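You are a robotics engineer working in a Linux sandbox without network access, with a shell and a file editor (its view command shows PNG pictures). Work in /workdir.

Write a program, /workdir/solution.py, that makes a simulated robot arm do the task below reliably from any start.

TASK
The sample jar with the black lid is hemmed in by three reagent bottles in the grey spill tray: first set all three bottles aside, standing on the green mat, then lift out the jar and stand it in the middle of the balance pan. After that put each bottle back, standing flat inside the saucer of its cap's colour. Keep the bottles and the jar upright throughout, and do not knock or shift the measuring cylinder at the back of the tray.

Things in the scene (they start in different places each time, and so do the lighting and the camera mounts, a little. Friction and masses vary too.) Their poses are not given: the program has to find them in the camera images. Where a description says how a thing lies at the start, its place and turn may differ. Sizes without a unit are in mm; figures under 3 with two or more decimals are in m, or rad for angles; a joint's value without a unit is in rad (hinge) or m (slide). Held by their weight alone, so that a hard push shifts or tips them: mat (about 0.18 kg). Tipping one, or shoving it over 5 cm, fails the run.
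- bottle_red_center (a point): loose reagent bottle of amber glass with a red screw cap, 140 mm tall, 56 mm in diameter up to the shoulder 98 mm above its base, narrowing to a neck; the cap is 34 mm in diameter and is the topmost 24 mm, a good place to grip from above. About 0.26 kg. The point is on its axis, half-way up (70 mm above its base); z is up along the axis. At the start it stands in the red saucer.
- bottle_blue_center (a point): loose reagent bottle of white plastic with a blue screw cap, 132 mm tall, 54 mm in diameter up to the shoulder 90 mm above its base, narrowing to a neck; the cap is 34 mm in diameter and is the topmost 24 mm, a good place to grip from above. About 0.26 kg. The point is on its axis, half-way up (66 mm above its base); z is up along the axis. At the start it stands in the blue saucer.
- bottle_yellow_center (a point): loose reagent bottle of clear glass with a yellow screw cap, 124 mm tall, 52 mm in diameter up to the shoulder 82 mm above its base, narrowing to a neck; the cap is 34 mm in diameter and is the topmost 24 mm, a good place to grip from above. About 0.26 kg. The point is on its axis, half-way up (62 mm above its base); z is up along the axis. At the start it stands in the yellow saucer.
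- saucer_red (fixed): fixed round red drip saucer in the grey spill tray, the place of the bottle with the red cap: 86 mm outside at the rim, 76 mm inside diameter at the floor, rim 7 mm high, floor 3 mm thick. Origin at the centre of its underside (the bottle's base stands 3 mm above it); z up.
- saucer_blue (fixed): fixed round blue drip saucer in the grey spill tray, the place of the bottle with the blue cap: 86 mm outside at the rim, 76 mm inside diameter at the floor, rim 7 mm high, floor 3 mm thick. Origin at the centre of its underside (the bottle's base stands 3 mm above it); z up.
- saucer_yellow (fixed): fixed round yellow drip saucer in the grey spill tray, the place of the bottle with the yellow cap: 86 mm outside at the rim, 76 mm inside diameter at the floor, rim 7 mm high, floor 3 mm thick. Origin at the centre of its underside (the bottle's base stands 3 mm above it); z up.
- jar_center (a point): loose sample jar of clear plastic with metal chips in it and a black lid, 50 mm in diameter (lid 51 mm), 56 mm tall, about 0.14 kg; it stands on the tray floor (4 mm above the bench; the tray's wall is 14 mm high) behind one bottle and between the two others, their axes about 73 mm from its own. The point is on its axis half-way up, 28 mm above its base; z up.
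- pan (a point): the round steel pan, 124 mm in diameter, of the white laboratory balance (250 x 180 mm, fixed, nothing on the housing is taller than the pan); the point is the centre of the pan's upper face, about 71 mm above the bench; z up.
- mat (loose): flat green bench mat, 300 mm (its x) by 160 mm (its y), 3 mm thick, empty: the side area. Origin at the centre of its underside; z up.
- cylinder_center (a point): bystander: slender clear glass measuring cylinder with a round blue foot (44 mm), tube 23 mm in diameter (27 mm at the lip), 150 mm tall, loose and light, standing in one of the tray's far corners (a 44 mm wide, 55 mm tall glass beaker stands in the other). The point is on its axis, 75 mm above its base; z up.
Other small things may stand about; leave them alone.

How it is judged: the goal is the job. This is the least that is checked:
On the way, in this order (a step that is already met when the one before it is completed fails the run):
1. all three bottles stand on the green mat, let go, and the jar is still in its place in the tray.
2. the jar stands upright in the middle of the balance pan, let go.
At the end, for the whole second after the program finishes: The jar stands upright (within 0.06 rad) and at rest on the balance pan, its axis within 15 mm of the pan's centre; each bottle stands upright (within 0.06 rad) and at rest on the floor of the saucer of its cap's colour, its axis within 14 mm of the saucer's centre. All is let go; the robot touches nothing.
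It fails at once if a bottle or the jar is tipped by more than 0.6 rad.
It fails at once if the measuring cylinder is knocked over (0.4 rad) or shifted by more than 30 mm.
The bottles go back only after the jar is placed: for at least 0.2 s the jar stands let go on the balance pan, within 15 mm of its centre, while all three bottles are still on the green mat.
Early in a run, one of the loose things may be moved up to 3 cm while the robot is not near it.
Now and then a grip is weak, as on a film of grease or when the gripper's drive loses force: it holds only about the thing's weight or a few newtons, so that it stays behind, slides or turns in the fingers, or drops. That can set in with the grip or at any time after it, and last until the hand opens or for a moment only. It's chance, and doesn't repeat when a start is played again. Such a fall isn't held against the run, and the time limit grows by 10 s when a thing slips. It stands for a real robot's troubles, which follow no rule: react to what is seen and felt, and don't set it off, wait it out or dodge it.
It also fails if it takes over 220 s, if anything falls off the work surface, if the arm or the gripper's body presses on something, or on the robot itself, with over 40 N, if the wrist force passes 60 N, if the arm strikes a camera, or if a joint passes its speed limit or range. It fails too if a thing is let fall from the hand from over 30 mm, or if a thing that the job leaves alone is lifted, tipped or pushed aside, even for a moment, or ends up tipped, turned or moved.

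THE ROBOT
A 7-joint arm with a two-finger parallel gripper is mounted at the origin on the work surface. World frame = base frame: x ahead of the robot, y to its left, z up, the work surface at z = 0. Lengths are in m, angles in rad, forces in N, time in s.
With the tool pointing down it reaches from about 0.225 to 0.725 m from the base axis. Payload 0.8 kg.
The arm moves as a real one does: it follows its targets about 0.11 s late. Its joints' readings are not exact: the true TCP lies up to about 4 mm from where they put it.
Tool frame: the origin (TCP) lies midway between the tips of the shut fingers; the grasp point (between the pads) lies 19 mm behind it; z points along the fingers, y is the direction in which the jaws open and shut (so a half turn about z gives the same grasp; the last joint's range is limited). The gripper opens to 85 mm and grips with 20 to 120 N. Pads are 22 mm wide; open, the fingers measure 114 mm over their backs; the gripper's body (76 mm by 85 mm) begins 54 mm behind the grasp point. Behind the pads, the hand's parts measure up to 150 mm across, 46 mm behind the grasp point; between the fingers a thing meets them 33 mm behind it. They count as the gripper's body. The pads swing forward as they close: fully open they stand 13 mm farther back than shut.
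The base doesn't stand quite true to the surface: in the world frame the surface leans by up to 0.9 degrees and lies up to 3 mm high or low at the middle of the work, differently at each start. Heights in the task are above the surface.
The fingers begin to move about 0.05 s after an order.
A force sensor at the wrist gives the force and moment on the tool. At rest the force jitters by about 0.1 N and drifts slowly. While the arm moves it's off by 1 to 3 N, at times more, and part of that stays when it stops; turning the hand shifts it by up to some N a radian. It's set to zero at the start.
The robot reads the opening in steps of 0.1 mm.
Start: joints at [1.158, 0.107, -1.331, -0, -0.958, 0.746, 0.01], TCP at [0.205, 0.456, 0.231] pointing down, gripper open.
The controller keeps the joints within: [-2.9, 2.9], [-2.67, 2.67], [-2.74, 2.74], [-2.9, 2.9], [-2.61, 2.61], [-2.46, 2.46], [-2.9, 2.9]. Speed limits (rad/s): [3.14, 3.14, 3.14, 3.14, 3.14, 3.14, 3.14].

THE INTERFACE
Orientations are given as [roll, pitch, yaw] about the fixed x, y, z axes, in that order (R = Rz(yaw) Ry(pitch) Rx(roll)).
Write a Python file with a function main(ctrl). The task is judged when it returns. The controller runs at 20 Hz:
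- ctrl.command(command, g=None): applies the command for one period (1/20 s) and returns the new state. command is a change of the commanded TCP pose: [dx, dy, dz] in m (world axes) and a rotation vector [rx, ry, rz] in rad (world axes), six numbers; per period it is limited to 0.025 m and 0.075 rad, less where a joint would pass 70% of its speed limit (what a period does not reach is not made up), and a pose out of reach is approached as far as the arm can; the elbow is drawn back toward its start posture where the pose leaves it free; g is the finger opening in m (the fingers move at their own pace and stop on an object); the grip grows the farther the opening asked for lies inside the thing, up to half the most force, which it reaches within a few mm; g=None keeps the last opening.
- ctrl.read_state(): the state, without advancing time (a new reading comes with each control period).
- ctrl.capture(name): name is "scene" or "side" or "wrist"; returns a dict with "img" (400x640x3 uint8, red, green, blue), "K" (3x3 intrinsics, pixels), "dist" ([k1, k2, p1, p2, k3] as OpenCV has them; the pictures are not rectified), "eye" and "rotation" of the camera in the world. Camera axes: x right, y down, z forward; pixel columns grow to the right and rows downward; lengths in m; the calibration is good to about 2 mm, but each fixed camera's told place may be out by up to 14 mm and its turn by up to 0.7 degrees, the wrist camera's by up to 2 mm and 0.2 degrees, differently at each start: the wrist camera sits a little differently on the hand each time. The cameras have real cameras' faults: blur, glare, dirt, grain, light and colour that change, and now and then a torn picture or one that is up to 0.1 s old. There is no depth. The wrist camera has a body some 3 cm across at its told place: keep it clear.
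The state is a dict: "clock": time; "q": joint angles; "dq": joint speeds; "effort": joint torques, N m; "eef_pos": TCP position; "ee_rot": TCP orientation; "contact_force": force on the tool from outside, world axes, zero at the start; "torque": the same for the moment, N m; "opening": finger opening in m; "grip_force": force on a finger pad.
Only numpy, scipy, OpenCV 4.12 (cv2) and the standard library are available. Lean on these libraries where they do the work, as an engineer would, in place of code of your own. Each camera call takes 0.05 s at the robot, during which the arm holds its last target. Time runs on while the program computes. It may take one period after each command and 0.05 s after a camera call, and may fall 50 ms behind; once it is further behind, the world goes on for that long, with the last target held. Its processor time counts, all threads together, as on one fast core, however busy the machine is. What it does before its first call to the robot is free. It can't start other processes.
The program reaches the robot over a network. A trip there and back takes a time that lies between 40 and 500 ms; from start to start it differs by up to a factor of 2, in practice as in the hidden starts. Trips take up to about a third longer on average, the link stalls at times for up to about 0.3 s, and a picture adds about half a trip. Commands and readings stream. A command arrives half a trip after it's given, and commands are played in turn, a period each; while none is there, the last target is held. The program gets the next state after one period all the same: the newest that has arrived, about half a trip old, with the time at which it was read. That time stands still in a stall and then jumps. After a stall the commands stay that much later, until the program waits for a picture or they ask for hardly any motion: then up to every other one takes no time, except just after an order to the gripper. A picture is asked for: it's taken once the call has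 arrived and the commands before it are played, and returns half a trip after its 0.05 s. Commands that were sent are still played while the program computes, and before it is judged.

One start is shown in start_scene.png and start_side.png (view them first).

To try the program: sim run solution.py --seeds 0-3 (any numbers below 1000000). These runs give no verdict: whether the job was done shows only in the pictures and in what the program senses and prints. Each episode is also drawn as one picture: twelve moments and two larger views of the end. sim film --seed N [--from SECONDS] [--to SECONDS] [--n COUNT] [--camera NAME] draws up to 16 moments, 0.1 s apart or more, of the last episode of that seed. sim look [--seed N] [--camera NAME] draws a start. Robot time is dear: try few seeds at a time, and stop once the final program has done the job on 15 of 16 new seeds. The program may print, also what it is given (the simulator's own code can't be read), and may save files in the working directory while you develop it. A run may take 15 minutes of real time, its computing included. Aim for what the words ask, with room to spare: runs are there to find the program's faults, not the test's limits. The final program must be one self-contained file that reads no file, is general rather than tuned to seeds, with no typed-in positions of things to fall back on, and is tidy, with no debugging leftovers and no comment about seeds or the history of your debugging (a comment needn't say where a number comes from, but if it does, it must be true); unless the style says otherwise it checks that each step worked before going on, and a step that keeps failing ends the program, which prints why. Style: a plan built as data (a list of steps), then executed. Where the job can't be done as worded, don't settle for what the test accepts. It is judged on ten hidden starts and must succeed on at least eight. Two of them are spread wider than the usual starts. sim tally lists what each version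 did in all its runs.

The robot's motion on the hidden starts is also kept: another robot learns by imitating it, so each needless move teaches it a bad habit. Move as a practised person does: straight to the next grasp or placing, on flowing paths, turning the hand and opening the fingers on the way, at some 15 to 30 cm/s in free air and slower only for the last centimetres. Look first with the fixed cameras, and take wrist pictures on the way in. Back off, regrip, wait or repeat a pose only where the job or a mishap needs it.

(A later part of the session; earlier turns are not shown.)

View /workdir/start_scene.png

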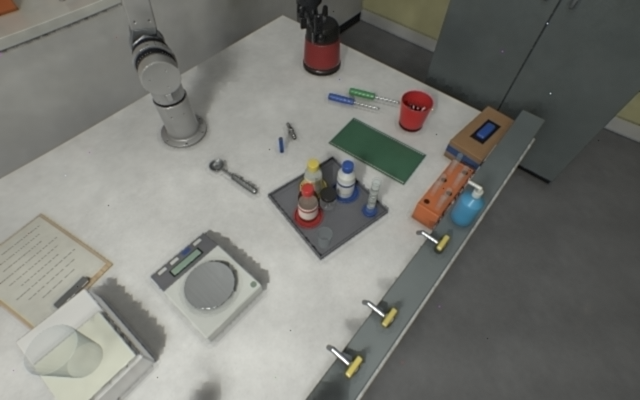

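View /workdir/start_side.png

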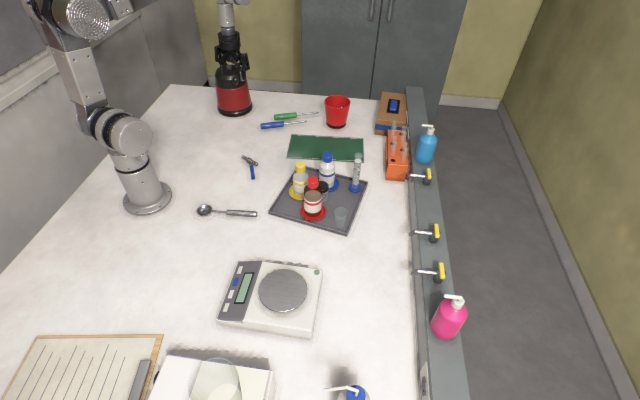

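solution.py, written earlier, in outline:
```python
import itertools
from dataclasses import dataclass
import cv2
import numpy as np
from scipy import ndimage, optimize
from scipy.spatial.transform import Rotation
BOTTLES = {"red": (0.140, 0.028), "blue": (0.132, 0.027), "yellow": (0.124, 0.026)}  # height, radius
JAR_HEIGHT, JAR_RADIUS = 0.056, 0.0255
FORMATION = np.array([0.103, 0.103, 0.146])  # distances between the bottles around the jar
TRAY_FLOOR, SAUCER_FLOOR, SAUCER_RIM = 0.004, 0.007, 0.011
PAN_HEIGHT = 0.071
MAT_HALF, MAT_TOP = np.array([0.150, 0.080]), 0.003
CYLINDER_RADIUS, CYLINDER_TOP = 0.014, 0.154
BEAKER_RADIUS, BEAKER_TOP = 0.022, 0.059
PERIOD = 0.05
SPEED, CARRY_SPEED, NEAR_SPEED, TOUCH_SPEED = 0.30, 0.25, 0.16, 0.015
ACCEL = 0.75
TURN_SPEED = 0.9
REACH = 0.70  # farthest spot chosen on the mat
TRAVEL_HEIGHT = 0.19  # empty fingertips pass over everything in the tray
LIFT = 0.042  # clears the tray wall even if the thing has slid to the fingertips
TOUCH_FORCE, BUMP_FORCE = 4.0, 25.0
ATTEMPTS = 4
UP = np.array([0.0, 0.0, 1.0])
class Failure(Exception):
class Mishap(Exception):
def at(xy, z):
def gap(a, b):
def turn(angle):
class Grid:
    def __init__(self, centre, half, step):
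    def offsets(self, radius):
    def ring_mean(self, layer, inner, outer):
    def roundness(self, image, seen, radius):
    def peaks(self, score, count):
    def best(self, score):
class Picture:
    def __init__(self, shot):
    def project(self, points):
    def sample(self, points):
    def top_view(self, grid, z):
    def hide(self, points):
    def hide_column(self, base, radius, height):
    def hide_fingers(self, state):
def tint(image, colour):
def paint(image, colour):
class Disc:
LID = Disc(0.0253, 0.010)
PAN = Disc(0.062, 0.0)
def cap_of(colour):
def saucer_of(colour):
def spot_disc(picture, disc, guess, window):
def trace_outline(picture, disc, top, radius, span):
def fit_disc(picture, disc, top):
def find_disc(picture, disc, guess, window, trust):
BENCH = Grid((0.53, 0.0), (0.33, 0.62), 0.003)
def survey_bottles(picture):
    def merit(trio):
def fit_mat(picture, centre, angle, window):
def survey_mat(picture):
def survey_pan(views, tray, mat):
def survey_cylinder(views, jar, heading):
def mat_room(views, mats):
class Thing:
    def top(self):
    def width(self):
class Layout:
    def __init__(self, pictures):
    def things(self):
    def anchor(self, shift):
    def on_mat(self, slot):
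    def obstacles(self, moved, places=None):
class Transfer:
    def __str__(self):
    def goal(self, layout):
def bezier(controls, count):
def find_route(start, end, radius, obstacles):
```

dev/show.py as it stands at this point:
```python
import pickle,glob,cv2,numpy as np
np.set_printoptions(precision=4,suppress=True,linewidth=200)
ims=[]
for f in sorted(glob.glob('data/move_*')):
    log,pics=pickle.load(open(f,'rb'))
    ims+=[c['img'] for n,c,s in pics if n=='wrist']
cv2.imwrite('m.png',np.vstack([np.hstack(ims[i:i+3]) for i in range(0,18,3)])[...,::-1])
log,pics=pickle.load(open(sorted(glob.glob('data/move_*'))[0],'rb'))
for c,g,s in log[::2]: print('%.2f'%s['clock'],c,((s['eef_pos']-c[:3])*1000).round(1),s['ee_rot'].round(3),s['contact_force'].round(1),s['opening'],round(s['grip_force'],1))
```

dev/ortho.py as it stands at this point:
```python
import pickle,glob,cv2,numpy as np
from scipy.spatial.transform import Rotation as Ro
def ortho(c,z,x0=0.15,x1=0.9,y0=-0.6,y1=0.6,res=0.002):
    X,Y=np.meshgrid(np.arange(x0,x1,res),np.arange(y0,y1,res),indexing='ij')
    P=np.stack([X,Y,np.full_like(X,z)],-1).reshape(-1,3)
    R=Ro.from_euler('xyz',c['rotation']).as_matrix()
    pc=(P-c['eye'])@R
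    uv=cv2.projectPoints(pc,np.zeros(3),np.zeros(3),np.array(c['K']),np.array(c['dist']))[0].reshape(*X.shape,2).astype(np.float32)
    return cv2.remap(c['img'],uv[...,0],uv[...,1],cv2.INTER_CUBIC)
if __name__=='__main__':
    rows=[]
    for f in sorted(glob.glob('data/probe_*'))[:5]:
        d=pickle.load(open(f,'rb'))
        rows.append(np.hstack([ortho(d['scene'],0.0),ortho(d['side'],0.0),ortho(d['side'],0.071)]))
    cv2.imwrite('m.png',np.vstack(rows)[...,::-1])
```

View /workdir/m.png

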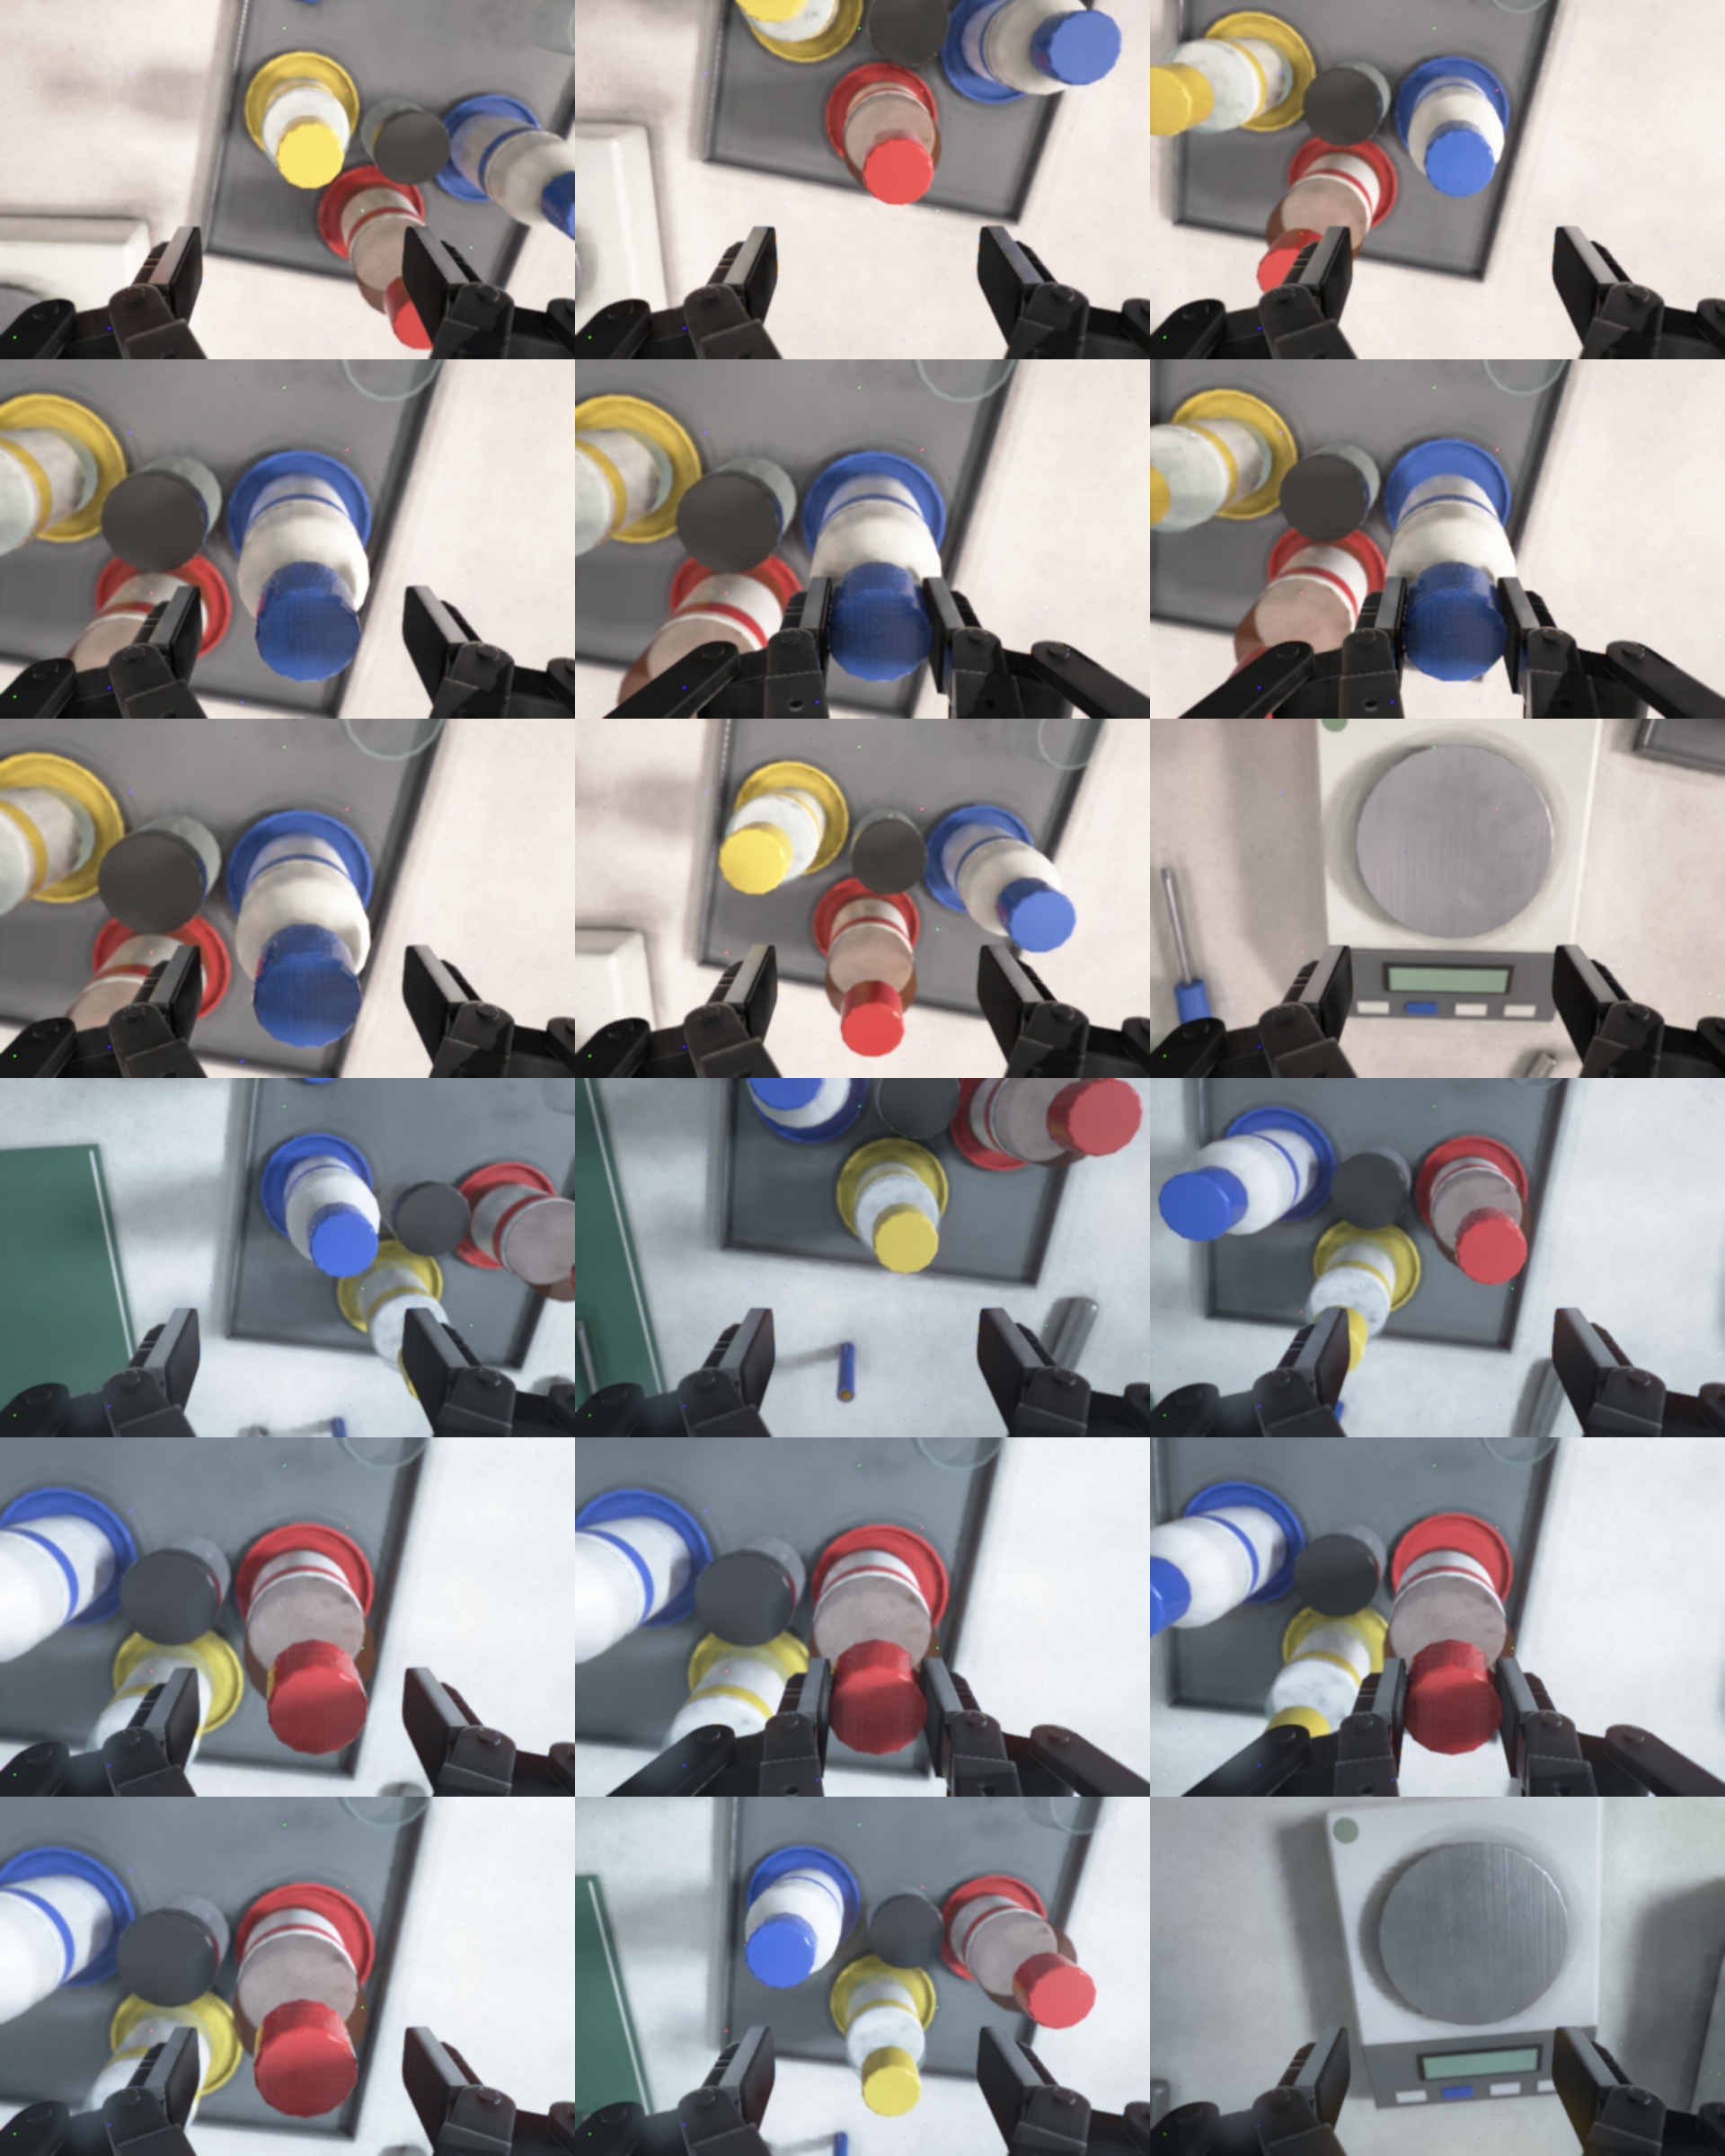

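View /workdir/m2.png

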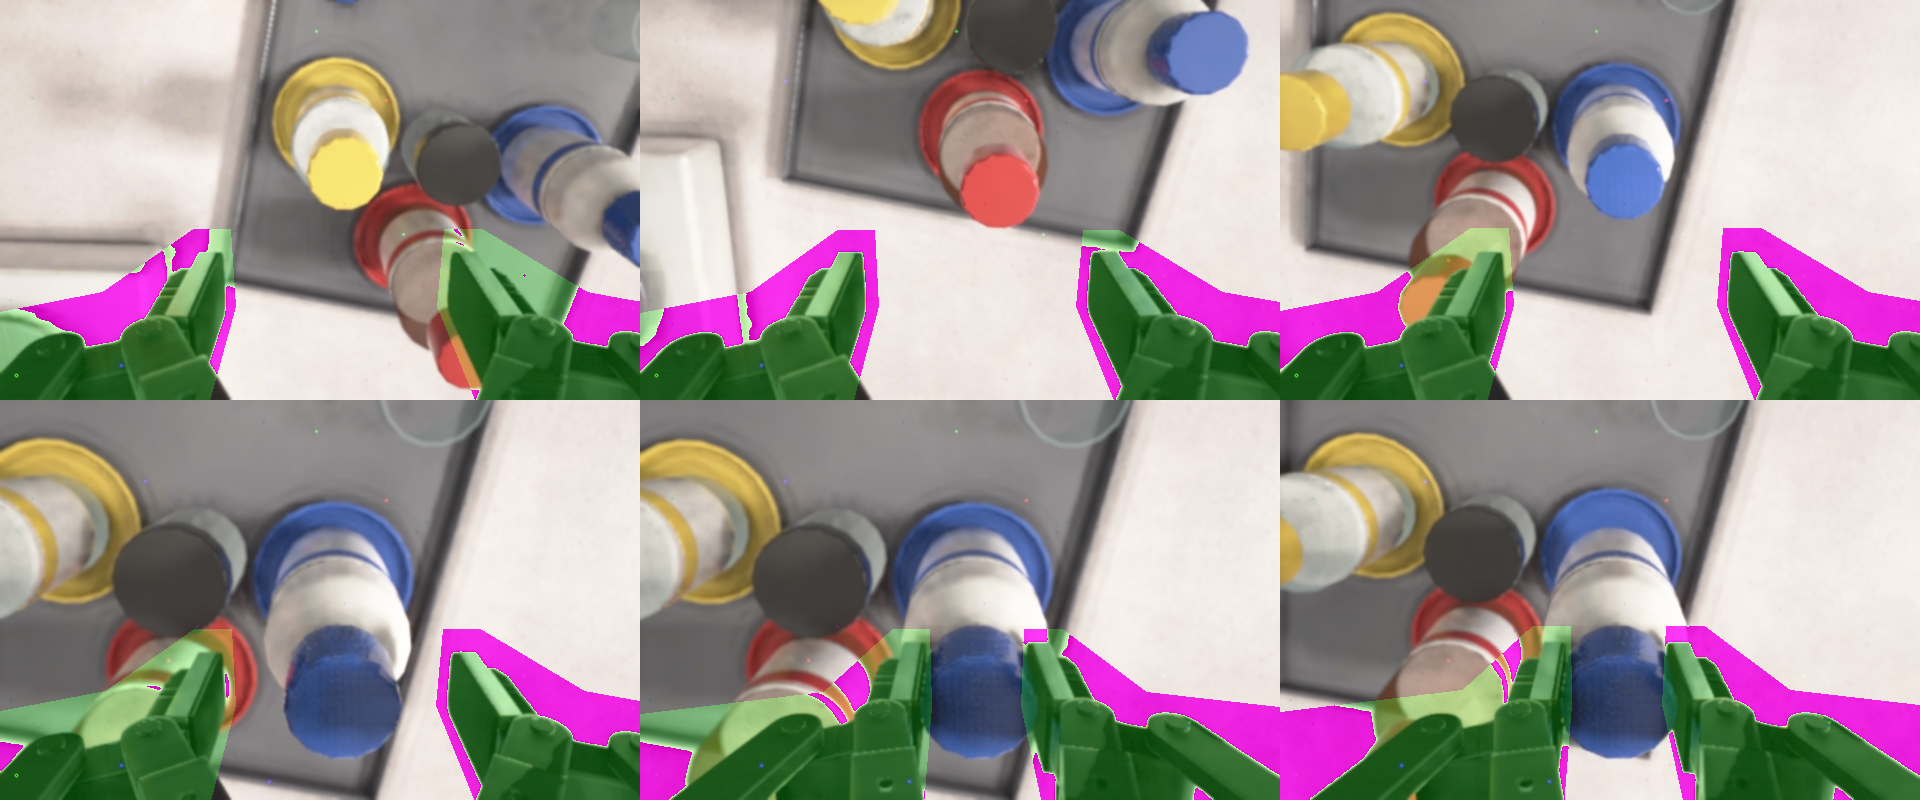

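```bash
cd /workdir; cat > dev/t_edge.py <<'E'
import sys,glob,pickle,time; sys.path.insert(0,'.')
import solution as S
from solution import *
np.set_printoptions(precision=3,suppress=True,linewidth=200)
def crop(c,p,d,g):
    sc,xy=spot_disc(p,d,g,.045); top=at(xy,g[2]); r=fit_disc(p,d,top)
    if r is not None: top=r[0]
    pts,_=trace_outline(p,d,top,d.radius,.003)
    rays=np.c_[pts-top[:2],0*pts[:,0]]; rays/=np.linalg.norm(rays,axis=1)[:,None]
    z=top[2]-d.depth*(rays@(p.eye-top)>d.radius)
    uv=p.project(np.c_[pts,z]); c0=uv.mean(0); h=np.abs(uv-c0).max()*1.35; k=200/h
    im=cv2.warpAffine(c['img'],np.array([[k,0,200-k*c0[0]],[0,k,200-k*c0[1]]]),(400,400),flags=cv2.INTER_CUBIC)
    for q in uv: cv2.circle(im,tuple(((q-c0)*k+200).round().astype(int).tolist()),1,(0,255,0),-1)
    return im
ims=[]
for f,sel in zip(sorted(glob.glob('data/move_*')),[[(0,2),(1,0),(2,1),(4,1),(7,3),(8,4)],[(0,1),(1,2),(2,0),(4,0),(7,3),(8,4)]]):
    log,pics=pickle.load(open(f,'rb'))
    L=Layout([Picture(p[1]) for p in pics[:2]])
    T=[(t.top_disc,t.top) for t in L.things]+[(PAN,L.pan)]
    for i,k in sel:
        n,c,s=pics[2+i]; p=Picture(c); p.hide_fingers(s); ims.append(crop(c,p,*T[k]))
cv2.imwrite('m.png',np.vstack([np.hstack(ims[i:i+4]) for i in range(0,12,4)])[...,::-1])
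for f in sorted(glob.glob('data/probe_*')):
    d=pickle.load(open(f,'rb'))
    for n in('scene','side'):
        p=Picture(d[n]); m=survey_mat(p); print(round(survey_bottles(p)[0],2),m, tint(p.top_view(Grid(m[1],.03,.003),0)[0],'green').mean().round(3),end=' | ')
    print()
E
python3 dev/t_edge.py | sed 's/np.float64//g'
```

View /workdir/m.png

```text
3.61 (0.6768582463264465, array([ 0.6  , -0.322]), (0.08829517783583607)) 0.121 | 3.62 (0.7154337167739868, array([ 0.604, -0.323]), (0.09684345917781786)) 0.133 | 
3.56 (0.7773180603981018, array([ 0.489, -0.403]), (-0.07606283638113856)) 0.133 | 3.54 (0.7450183629989624, array([ 0.5  , -0.408]), (-0.0773623674057625)) 0.187 | 
3.5 (0.4082050032138824, array([0.425, 0.431]), (0.07631805282428086)) 0.116 | 3.35 (0.7184442002102822, array([0.422, 0.426]), (0.08723432562966818)) 0.164 | 
3.19 (0.7350195646286011, array([0.494, 0.417]), (0.007381523199617186)) 0.153 | 3.61 (0.8910105228424072, array([0.491, 0.437]), (0.002556830373873075)) 0.174 | 
3.69 (0.7436442375183105, array([ 0.505, -0.4  ]), (0.10549664529678884)) 0.131 | 3.57 (0.808097945690155, array([ 0.508, -0.389]), (0.1054239151973126)) 0.186 | 
3.02 (-0.016815983022749427, array([0.561, 0.318]), (0.08280032197386696)) 0.09 | 3.29 (0.24420951306819916, array([0.554, 0.309]), (0.059193933828674834)) 0.104 | 
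3.81 (0.6164405941963196, array([0.556, 0.367]), (-0.02937781859203989)) 0.123 | 3.43 (0.7221794724464417, array([0.544, 0.383]), (-0.035165701561118215)) 0.13 | 
3.68 (0.3494702875614166, array([0.526, 0.352]), (0.005124191228455626)) 0.112 | 3.79 (0.5417425767898559, array([0.5  , 0.347]), (0.009239371359920631)) 0.125 | 
4.17 (0.30622607469558716, array([ 0.465, -0.361]), (0.06798599360980136)) 0.102 | 3.63 (0.6786131262779236, array([ 0.477, -0.355]), (0.0711443539395743)) 0.139 | 
3.36 (0.06473921978846536, array([ 0.586, -0.411]), (0.08109502950098528)) 0.092 | 3.76 (0.7868366972923279, array([ 0.565, -0.41 ]), (0.07236184352878977)) 0.139 |
```

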